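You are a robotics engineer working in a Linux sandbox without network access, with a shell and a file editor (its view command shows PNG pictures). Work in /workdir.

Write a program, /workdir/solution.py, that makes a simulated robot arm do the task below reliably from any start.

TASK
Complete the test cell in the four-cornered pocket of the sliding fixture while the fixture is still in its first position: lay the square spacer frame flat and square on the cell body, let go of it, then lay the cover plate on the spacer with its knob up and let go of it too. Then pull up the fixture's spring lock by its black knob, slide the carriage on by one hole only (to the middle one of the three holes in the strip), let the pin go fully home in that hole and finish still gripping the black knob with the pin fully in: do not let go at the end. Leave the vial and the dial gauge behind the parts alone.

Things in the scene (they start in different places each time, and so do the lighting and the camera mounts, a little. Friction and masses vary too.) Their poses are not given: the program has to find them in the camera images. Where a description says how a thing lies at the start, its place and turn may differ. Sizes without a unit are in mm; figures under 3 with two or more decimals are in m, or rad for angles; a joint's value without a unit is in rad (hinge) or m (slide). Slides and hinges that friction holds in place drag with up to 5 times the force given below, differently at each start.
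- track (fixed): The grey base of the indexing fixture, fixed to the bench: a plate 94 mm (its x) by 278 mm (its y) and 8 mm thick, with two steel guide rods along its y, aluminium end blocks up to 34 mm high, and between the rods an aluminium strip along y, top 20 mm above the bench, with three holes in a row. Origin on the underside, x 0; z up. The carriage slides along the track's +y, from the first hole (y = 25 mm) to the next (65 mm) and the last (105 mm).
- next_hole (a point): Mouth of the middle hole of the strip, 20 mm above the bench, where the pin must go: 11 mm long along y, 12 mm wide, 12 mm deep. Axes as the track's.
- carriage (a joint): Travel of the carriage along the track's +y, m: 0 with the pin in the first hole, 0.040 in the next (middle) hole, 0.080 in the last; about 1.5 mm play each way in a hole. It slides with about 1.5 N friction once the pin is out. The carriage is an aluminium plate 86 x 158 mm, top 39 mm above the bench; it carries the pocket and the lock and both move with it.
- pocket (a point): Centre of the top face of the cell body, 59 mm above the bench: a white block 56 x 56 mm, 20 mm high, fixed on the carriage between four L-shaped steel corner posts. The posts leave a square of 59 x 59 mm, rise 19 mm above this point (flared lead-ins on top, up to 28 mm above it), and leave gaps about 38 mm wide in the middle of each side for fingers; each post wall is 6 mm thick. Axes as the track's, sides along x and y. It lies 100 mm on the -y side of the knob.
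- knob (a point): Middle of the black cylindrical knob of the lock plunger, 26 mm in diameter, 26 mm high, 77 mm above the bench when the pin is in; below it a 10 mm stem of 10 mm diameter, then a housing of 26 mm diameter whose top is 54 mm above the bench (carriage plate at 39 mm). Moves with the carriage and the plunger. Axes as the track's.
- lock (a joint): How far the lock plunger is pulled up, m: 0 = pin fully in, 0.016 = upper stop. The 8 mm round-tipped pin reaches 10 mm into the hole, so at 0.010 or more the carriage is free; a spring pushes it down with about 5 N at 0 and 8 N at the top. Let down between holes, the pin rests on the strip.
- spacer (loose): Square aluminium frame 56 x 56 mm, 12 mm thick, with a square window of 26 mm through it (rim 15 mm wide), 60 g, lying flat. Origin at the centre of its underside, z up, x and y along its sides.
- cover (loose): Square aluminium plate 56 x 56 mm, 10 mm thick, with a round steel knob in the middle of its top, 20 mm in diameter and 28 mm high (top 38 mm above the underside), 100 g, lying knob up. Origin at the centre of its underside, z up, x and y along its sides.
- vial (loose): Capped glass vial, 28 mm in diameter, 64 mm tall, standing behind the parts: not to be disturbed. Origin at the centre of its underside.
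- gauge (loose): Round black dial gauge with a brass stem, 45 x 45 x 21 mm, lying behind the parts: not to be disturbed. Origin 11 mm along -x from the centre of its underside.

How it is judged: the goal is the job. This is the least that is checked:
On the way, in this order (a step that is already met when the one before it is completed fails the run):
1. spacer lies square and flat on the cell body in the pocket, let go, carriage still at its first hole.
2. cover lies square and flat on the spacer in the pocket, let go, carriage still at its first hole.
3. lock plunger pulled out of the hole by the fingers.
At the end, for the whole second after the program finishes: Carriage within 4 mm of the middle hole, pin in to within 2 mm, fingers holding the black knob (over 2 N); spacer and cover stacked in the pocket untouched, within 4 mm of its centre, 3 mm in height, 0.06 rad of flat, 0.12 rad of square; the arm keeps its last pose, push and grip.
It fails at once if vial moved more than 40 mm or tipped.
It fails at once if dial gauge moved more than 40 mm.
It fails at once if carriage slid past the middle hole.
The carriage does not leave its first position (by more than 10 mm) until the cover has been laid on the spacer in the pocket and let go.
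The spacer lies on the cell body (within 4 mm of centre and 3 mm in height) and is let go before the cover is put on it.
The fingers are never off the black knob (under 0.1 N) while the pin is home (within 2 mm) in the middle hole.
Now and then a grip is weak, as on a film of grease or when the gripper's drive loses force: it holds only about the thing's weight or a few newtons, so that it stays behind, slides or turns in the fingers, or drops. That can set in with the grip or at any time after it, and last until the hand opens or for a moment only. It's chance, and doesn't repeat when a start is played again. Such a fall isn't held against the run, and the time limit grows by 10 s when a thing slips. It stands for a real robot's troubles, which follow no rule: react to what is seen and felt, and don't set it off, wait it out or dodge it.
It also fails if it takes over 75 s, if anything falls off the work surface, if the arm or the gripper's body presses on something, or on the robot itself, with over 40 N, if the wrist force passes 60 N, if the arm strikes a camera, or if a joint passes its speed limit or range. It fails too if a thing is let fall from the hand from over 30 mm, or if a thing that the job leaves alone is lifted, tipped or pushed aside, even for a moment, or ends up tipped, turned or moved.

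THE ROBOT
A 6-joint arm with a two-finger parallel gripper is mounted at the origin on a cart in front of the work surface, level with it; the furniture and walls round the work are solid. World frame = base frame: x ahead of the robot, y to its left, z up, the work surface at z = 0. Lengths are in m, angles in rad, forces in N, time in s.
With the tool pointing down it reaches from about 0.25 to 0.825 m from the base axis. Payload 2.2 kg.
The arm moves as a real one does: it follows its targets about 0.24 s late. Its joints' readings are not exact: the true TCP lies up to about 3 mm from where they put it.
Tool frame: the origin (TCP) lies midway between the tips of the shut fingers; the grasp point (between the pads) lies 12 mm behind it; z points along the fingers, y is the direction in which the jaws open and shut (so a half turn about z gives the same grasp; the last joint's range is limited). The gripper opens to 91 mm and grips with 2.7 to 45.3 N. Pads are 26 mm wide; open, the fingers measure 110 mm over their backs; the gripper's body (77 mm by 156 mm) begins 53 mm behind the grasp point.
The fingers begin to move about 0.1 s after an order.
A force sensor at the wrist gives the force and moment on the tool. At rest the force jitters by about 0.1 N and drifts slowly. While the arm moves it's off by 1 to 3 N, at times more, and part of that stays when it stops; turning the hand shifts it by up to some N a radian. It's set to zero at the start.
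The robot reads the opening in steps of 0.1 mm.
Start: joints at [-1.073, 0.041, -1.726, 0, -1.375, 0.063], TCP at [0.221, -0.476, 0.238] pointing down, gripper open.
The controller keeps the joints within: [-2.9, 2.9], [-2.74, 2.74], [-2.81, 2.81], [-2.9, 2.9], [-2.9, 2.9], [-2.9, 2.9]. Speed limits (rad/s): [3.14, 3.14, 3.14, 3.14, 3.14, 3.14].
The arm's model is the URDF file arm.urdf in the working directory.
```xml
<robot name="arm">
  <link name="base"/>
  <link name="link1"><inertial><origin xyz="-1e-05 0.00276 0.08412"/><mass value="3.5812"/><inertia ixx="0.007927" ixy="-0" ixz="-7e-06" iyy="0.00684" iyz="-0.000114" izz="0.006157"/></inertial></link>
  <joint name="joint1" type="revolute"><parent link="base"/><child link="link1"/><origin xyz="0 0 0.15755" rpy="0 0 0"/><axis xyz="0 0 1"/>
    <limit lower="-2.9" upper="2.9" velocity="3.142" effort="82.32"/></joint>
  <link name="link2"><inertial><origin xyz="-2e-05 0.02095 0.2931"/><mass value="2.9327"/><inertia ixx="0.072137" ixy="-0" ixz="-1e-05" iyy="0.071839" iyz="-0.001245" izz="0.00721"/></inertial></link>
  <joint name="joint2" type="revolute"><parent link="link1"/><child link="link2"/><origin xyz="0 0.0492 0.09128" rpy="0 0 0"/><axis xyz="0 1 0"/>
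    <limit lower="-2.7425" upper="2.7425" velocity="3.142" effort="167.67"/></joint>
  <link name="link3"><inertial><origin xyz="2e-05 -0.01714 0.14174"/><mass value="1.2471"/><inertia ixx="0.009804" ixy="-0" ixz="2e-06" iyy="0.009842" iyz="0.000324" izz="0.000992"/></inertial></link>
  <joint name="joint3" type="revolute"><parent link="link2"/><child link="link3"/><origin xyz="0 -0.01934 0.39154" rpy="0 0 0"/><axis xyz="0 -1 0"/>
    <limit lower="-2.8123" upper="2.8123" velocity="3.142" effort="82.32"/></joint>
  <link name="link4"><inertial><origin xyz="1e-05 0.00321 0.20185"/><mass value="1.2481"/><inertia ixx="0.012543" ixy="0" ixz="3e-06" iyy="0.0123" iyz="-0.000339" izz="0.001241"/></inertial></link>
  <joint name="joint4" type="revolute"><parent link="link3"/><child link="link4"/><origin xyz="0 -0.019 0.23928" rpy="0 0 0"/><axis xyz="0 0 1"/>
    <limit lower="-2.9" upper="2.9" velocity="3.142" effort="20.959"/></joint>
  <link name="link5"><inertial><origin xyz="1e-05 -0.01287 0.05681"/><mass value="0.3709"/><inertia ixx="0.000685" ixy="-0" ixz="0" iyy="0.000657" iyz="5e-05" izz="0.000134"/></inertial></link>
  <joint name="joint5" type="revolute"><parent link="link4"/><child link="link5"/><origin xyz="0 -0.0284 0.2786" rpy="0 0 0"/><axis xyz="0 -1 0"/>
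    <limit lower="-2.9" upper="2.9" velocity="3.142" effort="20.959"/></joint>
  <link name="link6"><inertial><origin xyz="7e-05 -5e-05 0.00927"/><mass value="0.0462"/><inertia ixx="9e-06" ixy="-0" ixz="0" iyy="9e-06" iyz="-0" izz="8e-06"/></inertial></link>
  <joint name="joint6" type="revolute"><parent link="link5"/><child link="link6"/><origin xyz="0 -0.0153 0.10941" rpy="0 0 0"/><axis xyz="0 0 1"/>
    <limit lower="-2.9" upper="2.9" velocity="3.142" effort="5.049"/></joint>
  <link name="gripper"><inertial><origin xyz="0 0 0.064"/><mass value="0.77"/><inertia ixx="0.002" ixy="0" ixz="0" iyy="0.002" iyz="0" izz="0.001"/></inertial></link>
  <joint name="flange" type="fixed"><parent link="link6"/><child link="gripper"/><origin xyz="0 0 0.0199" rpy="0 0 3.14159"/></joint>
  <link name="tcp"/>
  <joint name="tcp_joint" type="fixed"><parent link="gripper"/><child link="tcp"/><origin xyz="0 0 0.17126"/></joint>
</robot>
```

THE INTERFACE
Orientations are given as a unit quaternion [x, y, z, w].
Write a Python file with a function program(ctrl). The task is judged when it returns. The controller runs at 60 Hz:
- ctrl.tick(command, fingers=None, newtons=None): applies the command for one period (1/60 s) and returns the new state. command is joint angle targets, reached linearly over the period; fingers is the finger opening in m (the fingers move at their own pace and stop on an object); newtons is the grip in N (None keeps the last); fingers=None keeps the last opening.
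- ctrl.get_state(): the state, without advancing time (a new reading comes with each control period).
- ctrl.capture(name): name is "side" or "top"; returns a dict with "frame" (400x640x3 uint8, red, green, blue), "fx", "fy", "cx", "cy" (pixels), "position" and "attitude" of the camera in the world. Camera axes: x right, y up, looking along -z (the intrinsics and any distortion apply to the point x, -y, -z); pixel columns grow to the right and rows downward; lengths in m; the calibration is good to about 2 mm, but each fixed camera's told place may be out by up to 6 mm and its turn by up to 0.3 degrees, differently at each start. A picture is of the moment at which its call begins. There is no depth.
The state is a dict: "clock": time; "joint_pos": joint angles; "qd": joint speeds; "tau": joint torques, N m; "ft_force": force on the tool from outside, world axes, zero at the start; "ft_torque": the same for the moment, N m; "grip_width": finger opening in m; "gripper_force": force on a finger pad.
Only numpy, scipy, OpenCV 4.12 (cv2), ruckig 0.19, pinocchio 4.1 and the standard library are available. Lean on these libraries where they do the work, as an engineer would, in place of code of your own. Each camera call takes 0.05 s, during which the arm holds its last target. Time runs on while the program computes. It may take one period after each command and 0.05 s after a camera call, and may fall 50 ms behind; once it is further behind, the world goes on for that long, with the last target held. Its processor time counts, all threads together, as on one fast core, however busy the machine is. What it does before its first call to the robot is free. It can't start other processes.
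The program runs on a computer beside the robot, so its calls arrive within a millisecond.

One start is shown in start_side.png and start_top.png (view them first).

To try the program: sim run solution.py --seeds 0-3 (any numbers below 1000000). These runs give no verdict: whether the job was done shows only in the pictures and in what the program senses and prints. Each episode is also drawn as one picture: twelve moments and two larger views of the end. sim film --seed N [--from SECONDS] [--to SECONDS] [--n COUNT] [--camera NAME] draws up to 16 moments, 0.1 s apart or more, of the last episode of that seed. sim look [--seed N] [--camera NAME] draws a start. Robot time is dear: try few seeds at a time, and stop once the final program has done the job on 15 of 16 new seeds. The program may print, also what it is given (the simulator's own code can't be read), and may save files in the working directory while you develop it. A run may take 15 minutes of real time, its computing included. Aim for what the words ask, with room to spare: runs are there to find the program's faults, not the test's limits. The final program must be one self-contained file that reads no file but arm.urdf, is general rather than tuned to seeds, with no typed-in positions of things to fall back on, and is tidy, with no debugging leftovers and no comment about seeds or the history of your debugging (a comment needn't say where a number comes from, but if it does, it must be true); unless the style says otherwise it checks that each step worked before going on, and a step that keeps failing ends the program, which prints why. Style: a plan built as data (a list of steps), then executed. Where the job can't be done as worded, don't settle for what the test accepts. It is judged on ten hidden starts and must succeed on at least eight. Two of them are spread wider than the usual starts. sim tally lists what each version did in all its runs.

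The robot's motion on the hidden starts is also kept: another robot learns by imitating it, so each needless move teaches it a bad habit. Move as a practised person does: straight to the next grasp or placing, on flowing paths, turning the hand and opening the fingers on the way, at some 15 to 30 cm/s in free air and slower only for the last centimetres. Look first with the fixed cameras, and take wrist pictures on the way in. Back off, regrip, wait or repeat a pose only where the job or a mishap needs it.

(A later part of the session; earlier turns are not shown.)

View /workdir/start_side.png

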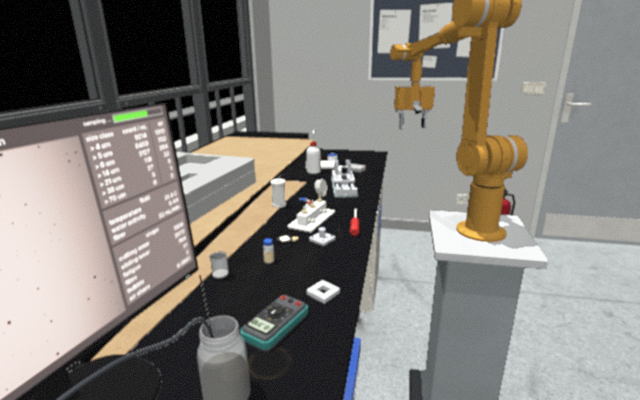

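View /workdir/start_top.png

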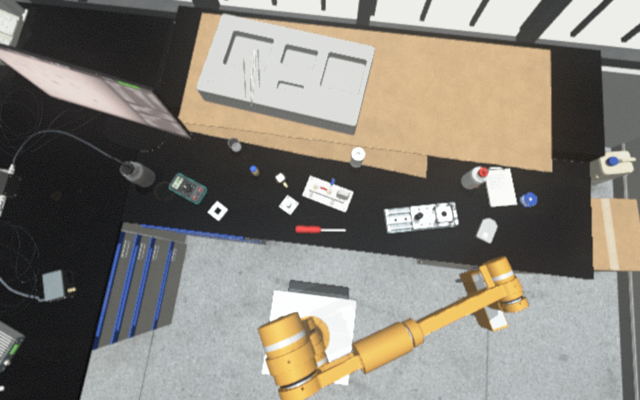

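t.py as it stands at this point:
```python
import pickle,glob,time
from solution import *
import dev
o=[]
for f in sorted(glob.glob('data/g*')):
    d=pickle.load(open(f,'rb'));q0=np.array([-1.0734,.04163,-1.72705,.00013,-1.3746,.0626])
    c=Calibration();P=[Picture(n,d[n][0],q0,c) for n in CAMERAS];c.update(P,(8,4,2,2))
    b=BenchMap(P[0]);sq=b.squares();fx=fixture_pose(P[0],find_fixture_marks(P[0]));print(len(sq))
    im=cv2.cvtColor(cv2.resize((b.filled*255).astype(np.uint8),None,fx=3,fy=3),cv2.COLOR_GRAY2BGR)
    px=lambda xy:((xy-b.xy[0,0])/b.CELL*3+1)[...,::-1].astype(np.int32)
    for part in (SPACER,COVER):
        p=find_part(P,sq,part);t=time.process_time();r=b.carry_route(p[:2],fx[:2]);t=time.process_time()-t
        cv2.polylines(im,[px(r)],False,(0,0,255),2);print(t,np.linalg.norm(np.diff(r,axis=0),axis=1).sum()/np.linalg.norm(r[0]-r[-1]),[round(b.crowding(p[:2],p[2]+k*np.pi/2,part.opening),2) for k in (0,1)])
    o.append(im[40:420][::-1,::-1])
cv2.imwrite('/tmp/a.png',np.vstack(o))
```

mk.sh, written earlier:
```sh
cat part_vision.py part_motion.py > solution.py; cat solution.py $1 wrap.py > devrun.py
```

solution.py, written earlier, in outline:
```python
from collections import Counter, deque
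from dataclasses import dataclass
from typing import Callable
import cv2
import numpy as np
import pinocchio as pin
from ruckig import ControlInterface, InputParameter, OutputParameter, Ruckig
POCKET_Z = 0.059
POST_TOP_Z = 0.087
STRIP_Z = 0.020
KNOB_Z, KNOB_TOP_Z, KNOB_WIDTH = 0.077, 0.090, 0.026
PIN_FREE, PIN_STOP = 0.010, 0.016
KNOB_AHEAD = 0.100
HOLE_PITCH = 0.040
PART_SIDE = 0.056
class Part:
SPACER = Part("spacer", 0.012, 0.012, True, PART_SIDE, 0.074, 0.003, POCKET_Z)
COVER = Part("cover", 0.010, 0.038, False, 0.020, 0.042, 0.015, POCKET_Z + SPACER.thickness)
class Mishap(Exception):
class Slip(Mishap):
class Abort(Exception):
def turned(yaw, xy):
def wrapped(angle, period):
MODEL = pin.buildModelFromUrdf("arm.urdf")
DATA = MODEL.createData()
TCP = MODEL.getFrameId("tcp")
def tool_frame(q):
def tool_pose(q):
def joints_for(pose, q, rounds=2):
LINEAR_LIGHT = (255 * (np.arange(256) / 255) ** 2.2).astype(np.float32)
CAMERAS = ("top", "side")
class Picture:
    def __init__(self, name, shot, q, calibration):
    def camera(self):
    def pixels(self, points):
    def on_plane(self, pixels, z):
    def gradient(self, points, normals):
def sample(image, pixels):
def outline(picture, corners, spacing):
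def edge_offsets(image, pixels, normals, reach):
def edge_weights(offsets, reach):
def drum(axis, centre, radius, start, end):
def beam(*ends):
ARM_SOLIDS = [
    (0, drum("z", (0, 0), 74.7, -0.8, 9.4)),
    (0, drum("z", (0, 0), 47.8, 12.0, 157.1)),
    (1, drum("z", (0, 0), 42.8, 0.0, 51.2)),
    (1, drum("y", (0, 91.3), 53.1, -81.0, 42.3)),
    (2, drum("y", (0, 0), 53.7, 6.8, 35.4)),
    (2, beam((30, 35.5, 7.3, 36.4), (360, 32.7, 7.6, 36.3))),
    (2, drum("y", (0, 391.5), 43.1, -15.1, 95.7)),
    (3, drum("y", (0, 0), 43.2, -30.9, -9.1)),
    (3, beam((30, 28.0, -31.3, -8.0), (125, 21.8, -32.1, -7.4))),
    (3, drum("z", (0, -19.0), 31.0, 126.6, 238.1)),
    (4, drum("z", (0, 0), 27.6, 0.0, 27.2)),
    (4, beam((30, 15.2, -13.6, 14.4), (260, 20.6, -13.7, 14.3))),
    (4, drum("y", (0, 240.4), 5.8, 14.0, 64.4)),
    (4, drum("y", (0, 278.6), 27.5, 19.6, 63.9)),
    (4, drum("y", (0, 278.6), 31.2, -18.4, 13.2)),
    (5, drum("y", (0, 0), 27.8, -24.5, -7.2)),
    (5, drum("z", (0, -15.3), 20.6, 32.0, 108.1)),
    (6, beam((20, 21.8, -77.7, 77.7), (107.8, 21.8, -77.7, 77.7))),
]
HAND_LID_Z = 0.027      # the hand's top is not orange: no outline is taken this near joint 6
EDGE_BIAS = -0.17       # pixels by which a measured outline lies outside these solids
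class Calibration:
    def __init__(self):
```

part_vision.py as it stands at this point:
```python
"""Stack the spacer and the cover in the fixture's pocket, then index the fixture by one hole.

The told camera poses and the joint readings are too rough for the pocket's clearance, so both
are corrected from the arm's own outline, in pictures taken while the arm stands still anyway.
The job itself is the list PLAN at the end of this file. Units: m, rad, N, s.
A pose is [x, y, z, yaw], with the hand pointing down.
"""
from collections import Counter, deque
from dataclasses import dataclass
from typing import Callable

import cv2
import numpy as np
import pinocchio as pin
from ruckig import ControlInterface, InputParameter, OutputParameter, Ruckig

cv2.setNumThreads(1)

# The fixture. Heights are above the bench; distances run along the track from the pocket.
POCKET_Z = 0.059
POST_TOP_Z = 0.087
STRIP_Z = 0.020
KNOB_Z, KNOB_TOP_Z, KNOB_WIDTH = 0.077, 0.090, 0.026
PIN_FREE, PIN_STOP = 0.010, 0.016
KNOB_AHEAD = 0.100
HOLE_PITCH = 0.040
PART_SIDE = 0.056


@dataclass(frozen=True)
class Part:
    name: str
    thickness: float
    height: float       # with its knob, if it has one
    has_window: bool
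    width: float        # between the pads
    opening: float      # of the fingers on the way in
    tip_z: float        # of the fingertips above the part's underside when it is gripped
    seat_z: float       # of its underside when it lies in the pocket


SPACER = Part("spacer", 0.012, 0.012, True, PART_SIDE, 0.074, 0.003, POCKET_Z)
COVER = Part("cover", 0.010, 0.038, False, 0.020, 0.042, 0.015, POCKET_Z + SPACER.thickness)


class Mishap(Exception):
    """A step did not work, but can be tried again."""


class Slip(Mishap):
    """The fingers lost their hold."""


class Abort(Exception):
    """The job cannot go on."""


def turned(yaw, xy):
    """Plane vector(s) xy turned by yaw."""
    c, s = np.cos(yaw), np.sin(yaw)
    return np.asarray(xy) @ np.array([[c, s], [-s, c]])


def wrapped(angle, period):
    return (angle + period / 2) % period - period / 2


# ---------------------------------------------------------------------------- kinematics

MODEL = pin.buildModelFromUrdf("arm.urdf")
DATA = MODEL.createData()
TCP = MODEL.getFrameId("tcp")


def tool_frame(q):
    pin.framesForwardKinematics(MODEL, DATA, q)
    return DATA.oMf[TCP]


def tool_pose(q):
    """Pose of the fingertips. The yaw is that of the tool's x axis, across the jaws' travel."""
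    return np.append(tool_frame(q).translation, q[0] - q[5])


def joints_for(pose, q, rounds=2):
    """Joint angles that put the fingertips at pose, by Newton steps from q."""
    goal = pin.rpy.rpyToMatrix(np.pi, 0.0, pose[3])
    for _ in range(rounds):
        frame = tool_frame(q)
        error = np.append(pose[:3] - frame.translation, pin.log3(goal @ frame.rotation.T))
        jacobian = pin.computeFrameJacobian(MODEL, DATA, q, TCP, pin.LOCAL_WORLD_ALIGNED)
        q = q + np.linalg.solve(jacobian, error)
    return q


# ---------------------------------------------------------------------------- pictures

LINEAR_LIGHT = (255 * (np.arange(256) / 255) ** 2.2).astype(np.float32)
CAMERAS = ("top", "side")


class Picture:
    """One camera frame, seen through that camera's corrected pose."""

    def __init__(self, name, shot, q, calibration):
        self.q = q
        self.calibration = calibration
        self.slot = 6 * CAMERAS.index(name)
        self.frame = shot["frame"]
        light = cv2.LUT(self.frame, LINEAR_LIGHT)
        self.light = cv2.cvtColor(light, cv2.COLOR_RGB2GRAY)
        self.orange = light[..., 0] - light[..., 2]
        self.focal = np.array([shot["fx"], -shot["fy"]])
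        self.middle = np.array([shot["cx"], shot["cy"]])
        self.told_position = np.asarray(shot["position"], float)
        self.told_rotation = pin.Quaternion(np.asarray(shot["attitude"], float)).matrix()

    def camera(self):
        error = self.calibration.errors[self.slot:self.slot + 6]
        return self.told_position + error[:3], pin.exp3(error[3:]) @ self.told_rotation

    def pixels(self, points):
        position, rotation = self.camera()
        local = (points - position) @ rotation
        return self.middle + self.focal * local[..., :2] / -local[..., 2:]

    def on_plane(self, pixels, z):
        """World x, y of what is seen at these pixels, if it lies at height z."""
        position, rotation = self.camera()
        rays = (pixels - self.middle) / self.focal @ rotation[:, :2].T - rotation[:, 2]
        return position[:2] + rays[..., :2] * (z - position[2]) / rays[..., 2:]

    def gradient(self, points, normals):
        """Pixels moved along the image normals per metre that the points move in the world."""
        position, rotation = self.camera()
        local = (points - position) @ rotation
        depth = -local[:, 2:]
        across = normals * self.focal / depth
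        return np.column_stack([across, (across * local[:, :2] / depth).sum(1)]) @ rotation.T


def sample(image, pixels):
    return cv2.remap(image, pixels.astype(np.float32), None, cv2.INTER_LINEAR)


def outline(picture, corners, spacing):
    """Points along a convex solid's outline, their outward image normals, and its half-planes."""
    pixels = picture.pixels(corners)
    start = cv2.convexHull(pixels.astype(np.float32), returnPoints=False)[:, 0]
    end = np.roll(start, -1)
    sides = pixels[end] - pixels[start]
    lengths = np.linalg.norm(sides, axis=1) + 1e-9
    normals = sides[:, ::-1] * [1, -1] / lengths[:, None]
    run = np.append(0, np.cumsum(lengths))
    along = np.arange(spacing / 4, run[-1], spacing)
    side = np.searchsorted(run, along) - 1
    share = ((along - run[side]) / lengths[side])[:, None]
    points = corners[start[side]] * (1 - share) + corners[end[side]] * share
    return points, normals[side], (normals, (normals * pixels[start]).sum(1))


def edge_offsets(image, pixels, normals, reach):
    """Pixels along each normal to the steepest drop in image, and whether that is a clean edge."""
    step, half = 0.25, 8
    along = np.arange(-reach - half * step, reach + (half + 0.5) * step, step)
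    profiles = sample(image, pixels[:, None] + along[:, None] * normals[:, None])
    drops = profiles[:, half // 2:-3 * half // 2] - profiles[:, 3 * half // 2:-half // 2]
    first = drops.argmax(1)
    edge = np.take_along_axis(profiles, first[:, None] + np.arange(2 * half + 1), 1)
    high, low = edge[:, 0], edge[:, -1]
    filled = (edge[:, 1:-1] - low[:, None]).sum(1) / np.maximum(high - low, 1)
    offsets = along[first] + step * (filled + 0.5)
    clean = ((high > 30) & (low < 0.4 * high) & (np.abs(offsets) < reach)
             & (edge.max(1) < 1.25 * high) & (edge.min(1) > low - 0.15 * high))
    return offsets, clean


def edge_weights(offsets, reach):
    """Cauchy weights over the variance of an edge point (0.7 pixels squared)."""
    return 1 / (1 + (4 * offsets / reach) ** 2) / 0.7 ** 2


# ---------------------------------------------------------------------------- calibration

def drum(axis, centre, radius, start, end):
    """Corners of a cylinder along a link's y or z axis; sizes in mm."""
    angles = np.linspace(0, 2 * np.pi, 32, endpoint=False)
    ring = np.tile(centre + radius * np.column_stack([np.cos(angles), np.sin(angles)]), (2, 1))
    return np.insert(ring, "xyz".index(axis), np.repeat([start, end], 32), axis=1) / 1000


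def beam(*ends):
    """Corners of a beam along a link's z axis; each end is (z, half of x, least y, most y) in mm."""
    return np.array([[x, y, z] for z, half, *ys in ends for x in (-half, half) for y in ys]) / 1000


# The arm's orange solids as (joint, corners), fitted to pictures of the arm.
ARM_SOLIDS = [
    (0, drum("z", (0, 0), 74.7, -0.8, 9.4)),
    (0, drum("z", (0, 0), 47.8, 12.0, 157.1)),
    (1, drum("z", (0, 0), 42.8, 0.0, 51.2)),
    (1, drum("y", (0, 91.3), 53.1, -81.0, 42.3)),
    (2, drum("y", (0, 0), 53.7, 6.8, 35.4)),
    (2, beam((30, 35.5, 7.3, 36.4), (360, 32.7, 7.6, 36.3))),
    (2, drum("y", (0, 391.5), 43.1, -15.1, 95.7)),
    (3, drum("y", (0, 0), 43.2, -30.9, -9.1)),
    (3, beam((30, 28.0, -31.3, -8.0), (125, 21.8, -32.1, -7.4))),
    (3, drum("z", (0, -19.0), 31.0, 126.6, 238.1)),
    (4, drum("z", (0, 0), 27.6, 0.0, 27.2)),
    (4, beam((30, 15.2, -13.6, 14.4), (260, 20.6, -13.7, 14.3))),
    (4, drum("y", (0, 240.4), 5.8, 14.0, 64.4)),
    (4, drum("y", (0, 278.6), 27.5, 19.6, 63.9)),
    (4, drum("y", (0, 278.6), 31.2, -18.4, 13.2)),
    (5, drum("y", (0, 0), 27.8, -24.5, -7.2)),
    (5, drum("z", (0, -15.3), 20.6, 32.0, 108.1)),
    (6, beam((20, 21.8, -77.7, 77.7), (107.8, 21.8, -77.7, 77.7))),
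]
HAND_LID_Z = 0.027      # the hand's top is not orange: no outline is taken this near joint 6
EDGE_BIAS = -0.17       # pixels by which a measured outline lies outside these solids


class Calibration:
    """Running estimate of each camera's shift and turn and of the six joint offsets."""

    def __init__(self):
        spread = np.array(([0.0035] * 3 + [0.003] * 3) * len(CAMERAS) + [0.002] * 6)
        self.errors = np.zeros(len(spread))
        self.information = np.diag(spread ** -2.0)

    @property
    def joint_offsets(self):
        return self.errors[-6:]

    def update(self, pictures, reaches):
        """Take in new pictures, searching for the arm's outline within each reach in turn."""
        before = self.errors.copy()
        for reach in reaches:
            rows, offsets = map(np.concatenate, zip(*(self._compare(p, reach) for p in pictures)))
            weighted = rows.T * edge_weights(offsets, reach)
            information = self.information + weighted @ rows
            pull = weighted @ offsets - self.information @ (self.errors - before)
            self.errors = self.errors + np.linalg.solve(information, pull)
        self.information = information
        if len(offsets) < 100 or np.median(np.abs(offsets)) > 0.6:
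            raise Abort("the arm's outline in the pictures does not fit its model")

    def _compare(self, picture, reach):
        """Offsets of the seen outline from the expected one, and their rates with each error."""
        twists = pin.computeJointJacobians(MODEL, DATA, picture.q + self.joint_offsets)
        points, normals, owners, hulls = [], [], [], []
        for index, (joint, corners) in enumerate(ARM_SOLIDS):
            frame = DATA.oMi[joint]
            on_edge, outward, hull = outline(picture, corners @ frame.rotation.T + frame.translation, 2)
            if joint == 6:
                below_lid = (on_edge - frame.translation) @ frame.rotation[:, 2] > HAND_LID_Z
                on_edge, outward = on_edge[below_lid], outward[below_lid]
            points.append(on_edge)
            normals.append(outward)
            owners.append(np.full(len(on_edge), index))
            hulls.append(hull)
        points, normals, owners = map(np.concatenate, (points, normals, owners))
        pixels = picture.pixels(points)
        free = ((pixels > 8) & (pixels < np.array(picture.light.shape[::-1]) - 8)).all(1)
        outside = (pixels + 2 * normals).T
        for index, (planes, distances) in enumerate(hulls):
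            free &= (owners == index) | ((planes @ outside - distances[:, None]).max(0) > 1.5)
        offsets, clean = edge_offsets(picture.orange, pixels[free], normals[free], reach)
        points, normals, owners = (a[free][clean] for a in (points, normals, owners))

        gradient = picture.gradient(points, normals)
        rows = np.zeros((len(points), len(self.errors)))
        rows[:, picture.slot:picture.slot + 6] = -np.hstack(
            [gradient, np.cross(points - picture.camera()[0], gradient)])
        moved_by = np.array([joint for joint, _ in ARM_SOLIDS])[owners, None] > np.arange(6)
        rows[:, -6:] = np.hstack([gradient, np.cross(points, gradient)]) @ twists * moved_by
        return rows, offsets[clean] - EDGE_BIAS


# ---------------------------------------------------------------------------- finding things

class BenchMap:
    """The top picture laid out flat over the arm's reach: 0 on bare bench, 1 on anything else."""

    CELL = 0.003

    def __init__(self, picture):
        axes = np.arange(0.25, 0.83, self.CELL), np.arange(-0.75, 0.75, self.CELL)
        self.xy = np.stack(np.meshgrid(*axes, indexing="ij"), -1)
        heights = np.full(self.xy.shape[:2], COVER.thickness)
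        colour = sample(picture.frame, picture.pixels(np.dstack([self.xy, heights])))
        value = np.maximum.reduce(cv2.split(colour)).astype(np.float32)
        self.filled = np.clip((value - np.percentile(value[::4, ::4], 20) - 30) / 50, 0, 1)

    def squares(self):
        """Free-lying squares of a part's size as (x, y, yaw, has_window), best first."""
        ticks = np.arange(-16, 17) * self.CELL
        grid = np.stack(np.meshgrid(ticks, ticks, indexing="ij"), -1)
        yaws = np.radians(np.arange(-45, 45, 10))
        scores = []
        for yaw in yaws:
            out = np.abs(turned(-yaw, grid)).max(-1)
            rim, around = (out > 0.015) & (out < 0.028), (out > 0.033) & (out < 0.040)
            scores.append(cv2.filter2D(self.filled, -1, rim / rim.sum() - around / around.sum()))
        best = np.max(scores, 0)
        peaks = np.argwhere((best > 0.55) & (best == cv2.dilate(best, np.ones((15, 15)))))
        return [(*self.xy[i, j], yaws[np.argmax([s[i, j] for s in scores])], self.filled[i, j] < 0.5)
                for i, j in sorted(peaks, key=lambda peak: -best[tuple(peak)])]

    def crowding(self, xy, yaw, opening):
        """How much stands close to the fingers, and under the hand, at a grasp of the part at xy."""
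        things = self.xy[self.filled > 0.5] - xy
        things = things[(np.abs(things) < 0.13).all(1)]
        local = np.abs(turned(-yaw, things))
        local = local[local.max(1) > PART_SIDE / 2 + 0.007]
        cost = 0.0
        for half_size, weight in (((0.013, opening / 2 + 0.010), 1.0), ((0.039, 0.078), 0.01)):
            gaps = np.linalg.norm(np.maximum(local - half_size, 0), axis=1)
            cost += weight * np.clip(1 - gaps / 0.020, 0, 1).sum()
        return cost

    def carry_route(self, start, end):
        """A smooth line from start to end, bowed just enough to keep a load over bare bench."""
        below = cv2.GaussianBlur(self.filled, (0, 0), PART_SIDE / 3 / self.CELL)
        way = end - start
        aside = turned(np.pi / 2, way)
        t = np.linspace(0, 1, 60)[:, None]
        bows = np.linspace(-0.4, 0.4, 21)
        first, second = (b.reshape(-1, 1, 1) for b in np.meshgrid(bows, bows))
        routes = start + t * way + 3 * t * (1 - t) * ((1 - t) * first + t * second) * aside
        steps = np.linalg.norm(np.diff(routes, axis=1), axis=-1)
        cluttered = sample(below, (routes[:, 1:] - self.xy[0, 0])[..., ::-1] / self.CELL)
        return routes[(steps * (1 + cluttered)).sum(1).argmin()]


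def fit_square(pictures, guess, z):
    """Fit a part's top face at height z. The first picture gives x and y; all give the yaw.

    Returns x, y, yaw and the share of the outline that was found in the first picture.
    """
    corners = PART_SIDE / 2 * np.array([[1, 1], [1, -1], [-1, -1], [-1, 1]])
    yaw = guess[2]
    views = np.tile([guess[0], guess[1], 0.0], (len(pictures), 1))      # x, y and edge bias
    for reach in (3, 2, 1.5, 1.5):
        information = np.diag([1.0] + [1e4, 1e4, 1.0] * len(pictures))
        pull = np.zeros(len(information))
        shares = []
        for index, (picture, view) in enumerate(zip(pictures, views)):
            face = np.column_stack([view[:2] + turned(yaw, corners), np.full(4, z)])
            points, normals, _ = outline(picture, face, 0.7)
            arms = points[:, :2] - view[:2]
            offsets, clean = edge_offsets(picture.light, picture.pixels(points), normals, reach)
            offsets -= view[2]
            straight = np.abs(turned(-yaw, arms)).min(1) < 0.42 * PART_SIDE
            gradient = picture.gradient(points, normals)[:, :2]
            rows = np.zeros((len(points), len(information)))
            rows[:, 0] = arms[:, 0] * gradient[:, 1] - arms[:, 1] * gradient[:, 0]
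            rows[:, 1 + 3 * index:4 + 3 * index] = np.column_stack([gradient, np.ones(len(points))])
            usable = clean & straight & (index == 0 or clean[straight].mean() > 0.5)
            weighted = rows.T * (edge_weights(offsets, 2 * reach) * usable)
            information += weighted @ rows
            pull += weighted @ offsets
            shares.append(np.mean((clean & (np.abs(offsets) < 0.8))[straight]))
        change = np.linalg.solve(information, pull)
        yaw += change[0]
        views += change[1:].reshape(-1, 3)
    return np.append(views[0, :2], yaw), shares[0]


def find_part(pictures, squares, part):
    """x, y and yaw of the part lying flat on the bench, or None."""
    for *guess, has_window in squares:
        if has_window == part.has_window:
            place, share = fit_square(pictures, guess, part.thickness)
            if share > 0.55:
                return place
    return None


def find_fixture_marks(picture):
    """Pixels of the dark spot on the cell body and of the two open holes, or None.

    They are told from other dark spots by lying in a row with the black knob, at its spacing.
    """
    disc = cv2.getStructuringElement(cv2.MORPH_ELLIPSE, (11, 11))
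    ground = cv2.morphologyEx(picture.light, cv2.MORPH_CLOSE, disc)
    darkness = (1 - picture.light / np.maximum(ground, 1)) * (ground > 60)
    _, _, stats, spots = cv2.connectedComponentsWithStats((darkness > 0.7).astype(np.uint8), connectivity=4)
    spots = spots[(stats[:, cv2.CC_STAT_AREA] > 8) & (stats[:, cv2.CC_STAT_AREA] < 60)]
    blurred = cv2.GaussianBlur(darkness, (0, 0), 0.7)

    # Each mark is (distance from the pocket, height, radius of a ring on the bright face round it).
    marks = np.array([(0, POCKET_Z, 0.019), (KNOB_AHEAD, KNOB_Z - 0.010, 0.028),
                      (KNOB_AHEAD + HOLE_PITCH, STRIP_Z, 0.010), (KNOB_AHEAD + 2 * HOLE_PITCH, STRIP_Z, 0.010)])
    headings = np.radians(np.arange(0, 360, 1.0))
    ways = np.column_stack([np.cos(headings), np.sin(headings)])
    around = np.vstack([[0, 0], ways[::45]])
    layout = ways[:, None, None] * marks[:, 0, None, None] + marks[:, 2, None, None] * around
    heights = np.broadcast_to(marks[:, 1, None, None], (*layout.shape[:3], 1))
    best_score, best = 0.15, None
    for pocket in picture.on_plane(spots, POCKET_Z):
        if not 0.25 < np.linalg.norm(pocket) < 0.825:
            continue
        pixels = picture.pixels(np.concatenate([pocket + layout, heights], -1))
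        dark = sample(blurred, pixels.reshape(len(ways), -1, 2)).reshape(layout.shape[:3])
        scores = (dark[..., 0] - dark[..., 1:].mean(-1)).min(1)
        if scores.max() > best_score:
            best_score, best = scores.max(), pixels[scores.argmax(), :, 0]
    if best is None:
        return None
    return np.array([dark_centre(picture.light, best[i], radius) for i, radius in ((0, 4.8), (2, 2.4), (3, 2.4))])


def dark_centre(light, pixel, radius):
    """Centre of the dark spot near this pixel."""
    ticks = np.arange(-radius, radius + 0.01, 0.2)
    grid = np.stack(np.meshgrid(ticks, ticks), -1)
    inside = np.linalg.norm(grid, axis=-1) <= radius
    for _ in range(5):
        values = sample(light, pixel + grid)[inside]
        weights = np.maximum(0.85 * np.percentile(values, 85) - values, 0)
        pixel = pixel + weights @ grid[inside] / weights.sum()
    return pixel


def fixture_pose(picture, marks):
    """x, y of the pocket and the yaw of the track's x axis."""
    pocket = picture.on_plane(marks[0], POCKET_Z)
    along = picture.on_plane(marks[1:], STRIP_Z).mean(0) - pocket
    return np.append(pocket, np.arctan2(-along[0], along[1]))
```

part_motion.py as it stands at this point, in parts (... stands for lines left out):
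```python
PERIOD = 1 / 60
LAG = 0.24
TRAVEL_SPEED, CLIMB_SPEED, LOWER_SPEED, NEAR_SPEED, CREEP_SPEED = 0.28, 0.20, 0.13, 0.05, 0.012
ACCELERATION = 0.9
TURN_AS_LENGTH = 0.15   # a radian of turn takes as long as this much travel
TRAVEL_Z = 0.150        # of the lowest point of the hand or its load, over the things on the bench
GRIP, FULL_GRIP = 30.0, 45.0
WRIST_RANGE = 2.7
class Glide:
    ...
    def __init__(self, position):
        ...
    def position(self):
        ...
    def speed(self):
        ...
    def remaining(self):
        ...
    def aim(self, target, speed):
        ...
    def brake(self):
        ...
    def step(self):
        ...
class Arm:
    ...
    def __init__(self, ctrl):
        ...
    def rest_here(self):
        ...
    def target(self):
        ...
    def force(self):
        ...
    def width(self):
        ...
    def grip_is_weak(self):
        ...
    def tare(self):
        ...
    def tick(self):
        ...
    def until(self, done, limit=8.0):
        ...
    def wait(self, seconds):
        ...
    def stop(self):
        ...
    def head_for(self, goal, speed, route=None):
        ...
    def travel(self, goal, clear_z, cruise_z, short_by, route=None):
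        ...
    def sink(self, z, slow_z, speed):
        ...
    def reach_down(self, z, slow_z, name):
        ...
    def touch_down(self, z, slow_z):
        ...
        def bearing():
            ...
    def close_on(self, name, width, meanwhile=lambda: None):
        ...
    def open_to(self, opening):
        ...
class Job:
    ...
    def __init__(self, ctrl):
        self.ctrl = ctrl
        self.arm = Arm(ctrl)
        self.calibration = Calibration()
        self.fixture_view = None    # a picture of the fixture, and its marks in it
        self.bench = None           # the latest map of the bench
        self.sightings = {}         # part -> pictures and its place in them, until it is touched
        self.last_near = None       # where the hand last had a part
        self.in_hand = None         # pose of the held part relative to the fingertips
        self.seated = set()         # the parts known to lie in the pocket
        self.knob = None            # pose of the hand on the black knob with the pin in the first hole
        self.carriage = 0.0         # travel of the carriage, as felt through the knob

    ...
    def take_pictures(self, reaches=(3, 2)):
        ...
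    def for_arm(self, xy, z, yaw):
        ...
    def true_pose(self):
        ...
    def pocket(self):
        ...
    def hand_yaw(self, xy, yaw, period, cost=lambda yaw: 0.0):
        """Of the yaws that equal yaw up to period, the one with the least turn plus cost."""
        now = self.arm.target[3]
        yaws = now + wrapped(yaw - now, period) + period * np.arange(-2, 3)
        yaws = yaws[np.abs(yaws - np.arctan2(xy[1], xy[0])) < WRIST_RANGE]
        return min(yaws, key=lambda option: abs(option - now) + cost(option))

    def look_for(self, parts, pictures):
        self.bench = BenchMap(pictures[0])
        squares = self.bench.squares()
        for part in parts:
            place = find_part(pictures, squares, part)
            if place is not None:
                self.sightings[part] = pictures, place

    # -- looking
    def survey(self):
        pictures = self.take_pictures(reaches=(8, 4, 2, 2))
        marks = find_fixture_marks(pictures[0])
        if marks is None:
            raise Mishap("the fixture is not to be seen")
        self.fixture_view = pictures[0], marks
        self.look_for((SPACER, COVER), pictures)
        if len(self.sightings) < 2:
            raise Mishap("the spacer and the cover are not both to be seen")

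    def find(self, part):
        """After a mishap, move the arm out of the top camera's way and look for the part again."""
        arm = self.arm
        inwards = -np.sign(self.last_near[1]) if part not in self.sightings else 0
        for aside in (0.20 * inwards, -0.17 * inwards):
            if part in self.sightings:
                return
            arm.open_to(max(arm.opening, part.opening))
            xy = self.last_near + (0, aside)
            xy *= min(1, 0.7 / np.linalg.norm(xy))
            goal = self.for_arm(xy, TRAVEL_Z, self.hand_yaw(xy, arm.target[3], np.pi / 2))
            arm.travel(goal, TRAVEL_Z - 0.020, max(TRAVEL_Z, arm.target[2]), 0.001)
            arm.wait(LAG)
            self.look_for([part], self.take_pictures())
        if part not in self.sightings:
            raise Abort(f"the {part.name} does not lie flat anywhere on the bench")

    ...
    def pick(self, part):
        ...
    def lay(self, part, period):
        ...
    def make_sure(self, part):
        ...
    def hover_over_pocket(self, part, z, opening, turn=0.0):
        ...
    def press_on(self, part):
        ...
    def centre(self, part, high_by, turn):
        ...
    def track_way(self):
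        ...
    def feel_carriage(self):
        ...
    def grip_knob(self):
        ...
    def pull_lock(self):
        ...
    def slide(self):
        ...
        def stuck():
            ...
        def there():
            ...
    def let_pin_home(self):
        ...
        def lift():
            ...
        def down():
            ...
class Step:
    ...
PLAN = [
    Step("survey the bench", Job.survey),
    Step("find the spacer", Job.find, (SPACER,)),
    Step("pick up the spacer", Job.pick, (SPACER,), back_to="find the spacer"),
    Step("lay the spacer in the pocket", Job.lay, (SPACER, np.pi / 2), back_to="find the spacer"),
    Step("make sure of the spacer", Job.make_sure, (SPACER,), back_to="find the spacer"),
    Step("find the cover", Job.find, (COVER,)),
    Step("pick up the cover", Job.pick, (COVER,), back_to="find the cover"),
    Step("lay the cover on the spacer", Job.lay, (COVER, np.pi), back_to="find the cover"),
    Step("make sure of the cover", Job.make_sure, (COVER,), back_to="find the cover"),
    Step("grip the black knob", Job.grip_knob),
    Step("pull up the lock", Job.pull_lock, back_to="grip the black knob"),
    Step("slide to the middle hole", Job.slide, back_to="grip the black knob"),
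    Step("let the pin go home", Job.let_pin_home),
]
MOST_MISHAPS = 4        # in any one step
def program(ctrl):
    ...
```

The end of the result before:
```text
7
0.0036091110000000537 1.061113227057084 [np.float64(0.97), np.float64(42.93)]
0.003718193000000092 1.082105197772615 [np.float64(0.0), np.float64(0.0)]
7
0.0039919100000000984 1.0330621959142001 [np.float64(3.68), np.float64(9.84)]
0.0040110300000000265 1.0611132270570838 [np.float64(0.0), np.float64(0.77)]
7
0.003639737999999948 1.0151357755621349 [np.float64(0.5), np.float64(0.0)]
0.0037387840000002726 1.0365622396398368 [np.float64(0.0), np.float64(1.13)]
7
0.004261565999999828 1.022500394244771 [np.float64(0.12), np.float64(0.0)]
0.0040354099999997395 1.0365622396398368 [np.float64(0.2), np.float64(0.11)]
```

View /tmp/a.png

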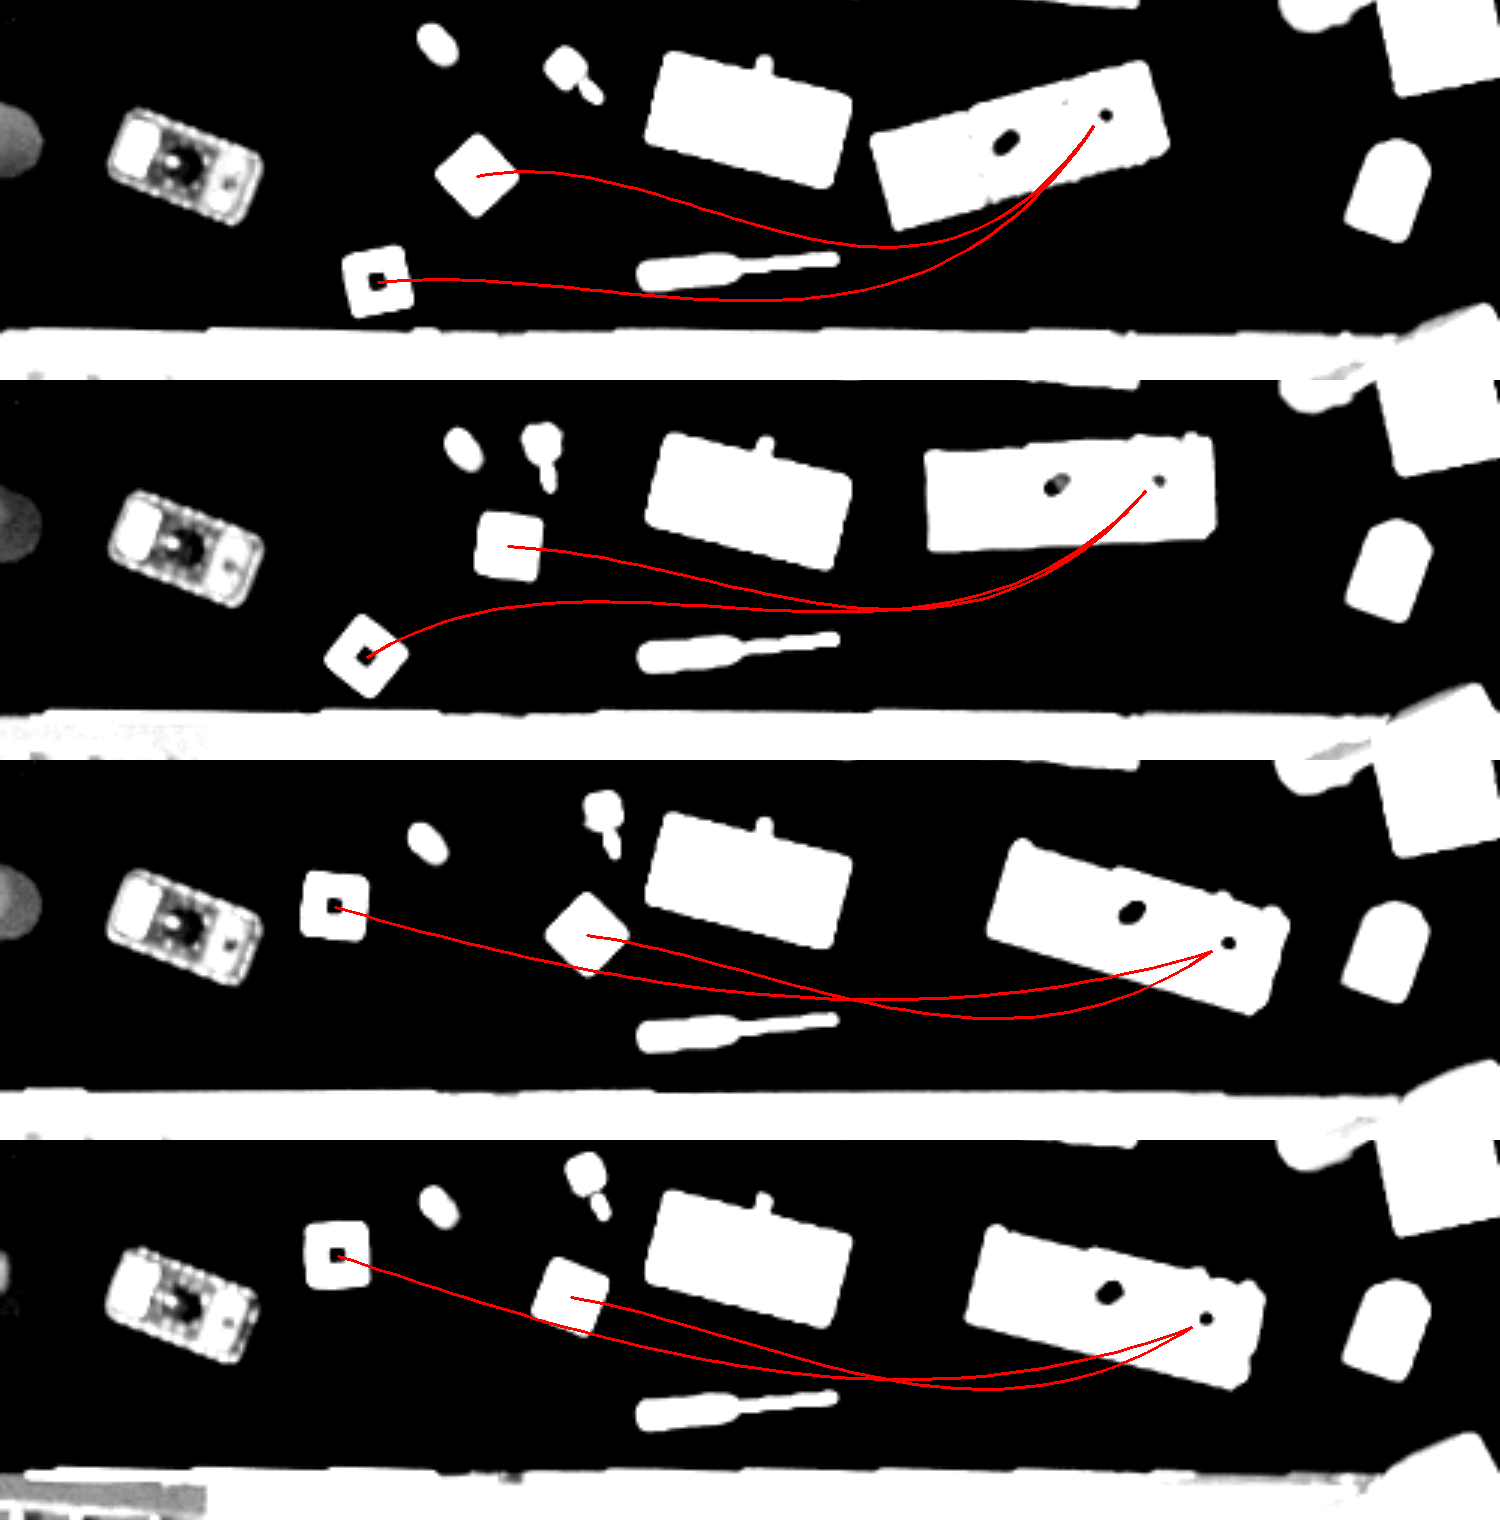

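```bash
cd /workdir; python3 - <<'E'
s=open('part_vision.py').read()
s=s.replace('''        below = cv2.GaussianBlur(self.filled, (0, 0), PART_SIDE / 3 / self.CELL)
''','''        _, patches = cv2.connectedComponents((self.filled > 0.5).astype(np.uint8))
        floor = np.isin(patches, patches[0]) & (patches > 0)
        below = (cv2.GaussianBlur(self.filled, (0, 0), PART_SIDE / 3 / self.CELL)
                 + 4 * cv2.GaussianBlur(floor.astype(np.float32), (0, 0), PART_SIDE / 2 / self.CELL))
''')
open('part_vision.py','w').write(s)
s=open('part_motion.py').read()
s=s.replace("        self.bench = None           # the latest map of the bench\n","        self.bench = None           # the map of the bench, made while the arm was clear of it\n")
s=s.replace('''    def look_for(self, parts, pictures):
        self.bench = BenchMap(pictures[0])
        squares = self.bench.squares()
''','''    def look_for(self, parts, pictures, bench):
        squares = bench.squares()
''')
s=s.replace("        self.look_for((SPACER, COVER), pictures)","        self.bench = BenchMap(pictures[0])\n        self.look_for((SPACER, COVER), pictures, self.bench)")
s=s.replace("            self.look_for([part], self.take_pictures())","            pictures = self.take_pictures()\n            self.look_for([part], pictures, BenchMap(pictures[0]))")
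open('part_motion.py','w').write(s)
E
sh mk.sh; python3 t.py; cat > t2.py <<'E'
import pickle,glob,time
from solution import *
np.set_printoptions(precision=3,suppress=True)
for f in sorted(glob.glob('data/g*')):
    d=pickle.load(open(f,'rb'));q0=np.array([-1.0734,.04163,-1.72705,.00013,-1.3746,.0626])
    c=Calibration();P=[Picture(n,d[n][0],q0,c) for n in CAMERAS];c.update(P,(8,4,2,2))
    print([(np.array(s[:2]),bool(s[3]),round(float(fit_square(P,s,.011)[1]),2)) for s in BenchMap(P[0]).squares()])
E
python3 t2.py; sim run devrun.py --seeds 0-3
```

```text
7
0.0074168930000000355 1.0617119468221097 [np.float64(0.97), np.float64(42.93)]
0.00714113499999991 1.082105197772615 [np.float64(0.0), np.float64(0.0)]
7
0.00723136599999985 1.0330621959142001 [np.float64(3.68), np.float64(9.84)]
0.007919952999999813 1.0611132270570838 [np.float64(0.0), np.float64(0.77)]
7
0.007769922999999901 1.0151357755621349 [np.float64(0.5), np.float64(0.0)]
0.007722524000000064 1.0264112436333719 [np.float64(0.0), np.float64(1.13)]
7
0.0077258160000002185 1.022500394244771 [np.float64(0.12), np.float64(0.0)]
0.00767580400000023 1.0365622396398368 [np.float64(0.2), np.float64(0.11)]
[(array([0.493, 0.27 ]), False, 1.0), (array([0.388, 0.372]), True, 1.0), (array([ 0.463, -0.636]), False, 0.74), (array([ 0.496, -0.648]), False, 0.62), (array([ 0.667, -0.564]), False, 0.56), (array([0.493, 0.519]), False, 0.27), (array([ 0.691, -0.36 ]), False, 0.5)]
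[(array([0.502, 0.24 ]), False, 1.0), (array([0.391, 0.381]), True, 1.0), (array([ 0.463, -0.636]), False, 0.75), (array([ 0.496, -0.648]), False, 0.62), (array([ 0.667, -0.564]), False, 0.44), (array([0.475, 0.522]), False, 0.27), (array([ 0.526, -0.21 ]), False, 0.47)]
[(array([0.523, 0.414]), True, 1.0), (array([0.493, 0.162]), False, 1.0), (array([ 0.46 , -0.633]), False, 0.74), (array([ 0.493, -0.645]), False, 0.62), (array([ 0.667, -0.561]), False, 0.49), (array([ 0.445, -0.492]), False, 0.47), (array([ 0.688, -0.36 ]), False, 0.5)]
[(array([0.511, 0.177]), False, 0.98), (array([0.553, 0.411]), True, 1.0), (array([ 0.463, -0.633]), False, 0.75), (array([ 0.496, -0.648]), False, 0.63), (array([ 0.67 , -0.561]), False, 0.44), (array([0.52 , 0.612]), False, 0.35), (array([ 0.691, -0.36 ]), False, 0.51)]
seed 0: ran (28.72 s, 0.05 s of it while the program computed)
  peaks (forces smoothed over 0.04 s; joint_speed as a share of its limit): {'wrist_N': 21.19, 'joint_speed': 0.3}
  printed:
    DBG seat spacer 0.03007626245057904 [ 1.55  0.   -3.49  0.  ]
    DBG seat cover -0.0952606777779863 [  0.02   0.   -15.37  -0.13]
    DBG pulled [-0.18  0.24 12.13 -0.02] [ 0.    0.   21.99  0.  ] [10.07 -7.67 -7.7 ]
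    DBG slid 39.417617638918664 [11.07 37.83 16.52  0.23] [0.41 1.39 0.   0.  ] [  9.71  -7.43 -17.32]
    DBG home 41.04520771048444 0.16539587437242043 [-3.67  3.2  12.22] 0.025199999999999997
    Done: the cell is stacked and the pin is home in the middle hole.
    log 272818
seed 1: ran (28.11 s, 0.06 s of it while the program computed)
  peaks (forces smoothed over 0.04 s; joint_speed as a share of its limit): {'wrist_N': 23.14, 'joint_speed': 0.29}
  printed:
    DBG seat spacer 0.06869711402957002 [-0.84  0.   -3.19  0.  ]
    DBG seat cover -0.014715465479930856 [ -0.23   0.   -15.49  -1.42]
    DBG pulled [-0.48  0.83 12.13  1.3 ] [ 0.   -0.   21.99  0.  ] [12.31 -3.87 -7.43]
    DBG slid 39.42700381339873 [-10.74  37.94  16.53   1.04] [-0.23  0.83  0.    0.  ] [ 11.61  -3.8  -20.06]
    DBG home 40.72667854010837 0.18413942780304282 [-6.51  4.7  13.68] 0.025199999999999997
    Done: the cell is stacked and the pin is home in the middle hole.
    log 272594
seed 2: ran (34.98 s, 0.1 s of it while the program computed)
  peaks (forces smoothed over 0.04 s; joint_speed as a share of its limit): {'wrist_N': 20.79, 'joint_speed': 0.49}
  printed:
    6.1 s, lay the spacer in the pocket: the spacer slipped out of the fingers
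    DBG seat spacer 0.05228245806626619 [-0.22  0.   -3.32  0.  ]
    DBG seat cover 0.012667526062576373 [ -0.     0.   -15.33  -1.6 ]
    DBG pulled [ 0.02  0.9  12.04  1.17] [ 0.   -0.   21.39  0.  ] [12.22 -5.47 -7.46]
    DBG slid 39.31043247999151 [ 9.36 38.18 16.55  0.92] [0.22 0.91 0.   0.  ] [ 10.91  -4.28 -17.31]
    DBG home 40.36235742629748 0.18547217415795791 [-2.95  3.8  13.08] 0.025199999999999997
    Done: the cell is stacked and the pin is home in the middle hole.
    log 258866
seed 3: ran (28.15 s)
  peaks (forces smoothed over 0.04 s; joint_speed as a share of its limit): {'wrist_N': 22.12, 'joint_speed': 0.29}
  printed:
    DBG seat spacer 0.03790976826012482 [ 0.27  0.   -2.56  0.  ]
    DBG seat cover -0.07474769005005877 [ -0.03   0.   -15.45   0.72]
    DBG pulled [-0.26  0.03 12.06  0.2 ] [ 0.    0.   21.39  0.  ] [10.82 -6.25 -7.55]
    DBG slid 39.22469743718251 [-2.19 39.16 16.51 -0.51] [-0.11  2.27  0.    0.  ] [ 10.56  -6.9  -18.18]
    DBG home 40.80781536102276 0.21980813747576877 [-0.94 -2.04  6.81] 0.025199999999999997
    Done: the cell is stacked and the pin is home in the middle hole.
    log 274116
seed 0 drawn, picture: /workdir/pics/film_17_0.png
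seed 1 drawn, picture: /workdir/pics/film_17_1.png
seed 2 drawn, picture: /workdir/pics/film_17_2.png
seed 3 drawn, picture: /workdir/pics/film_17_3.png
4 run
```

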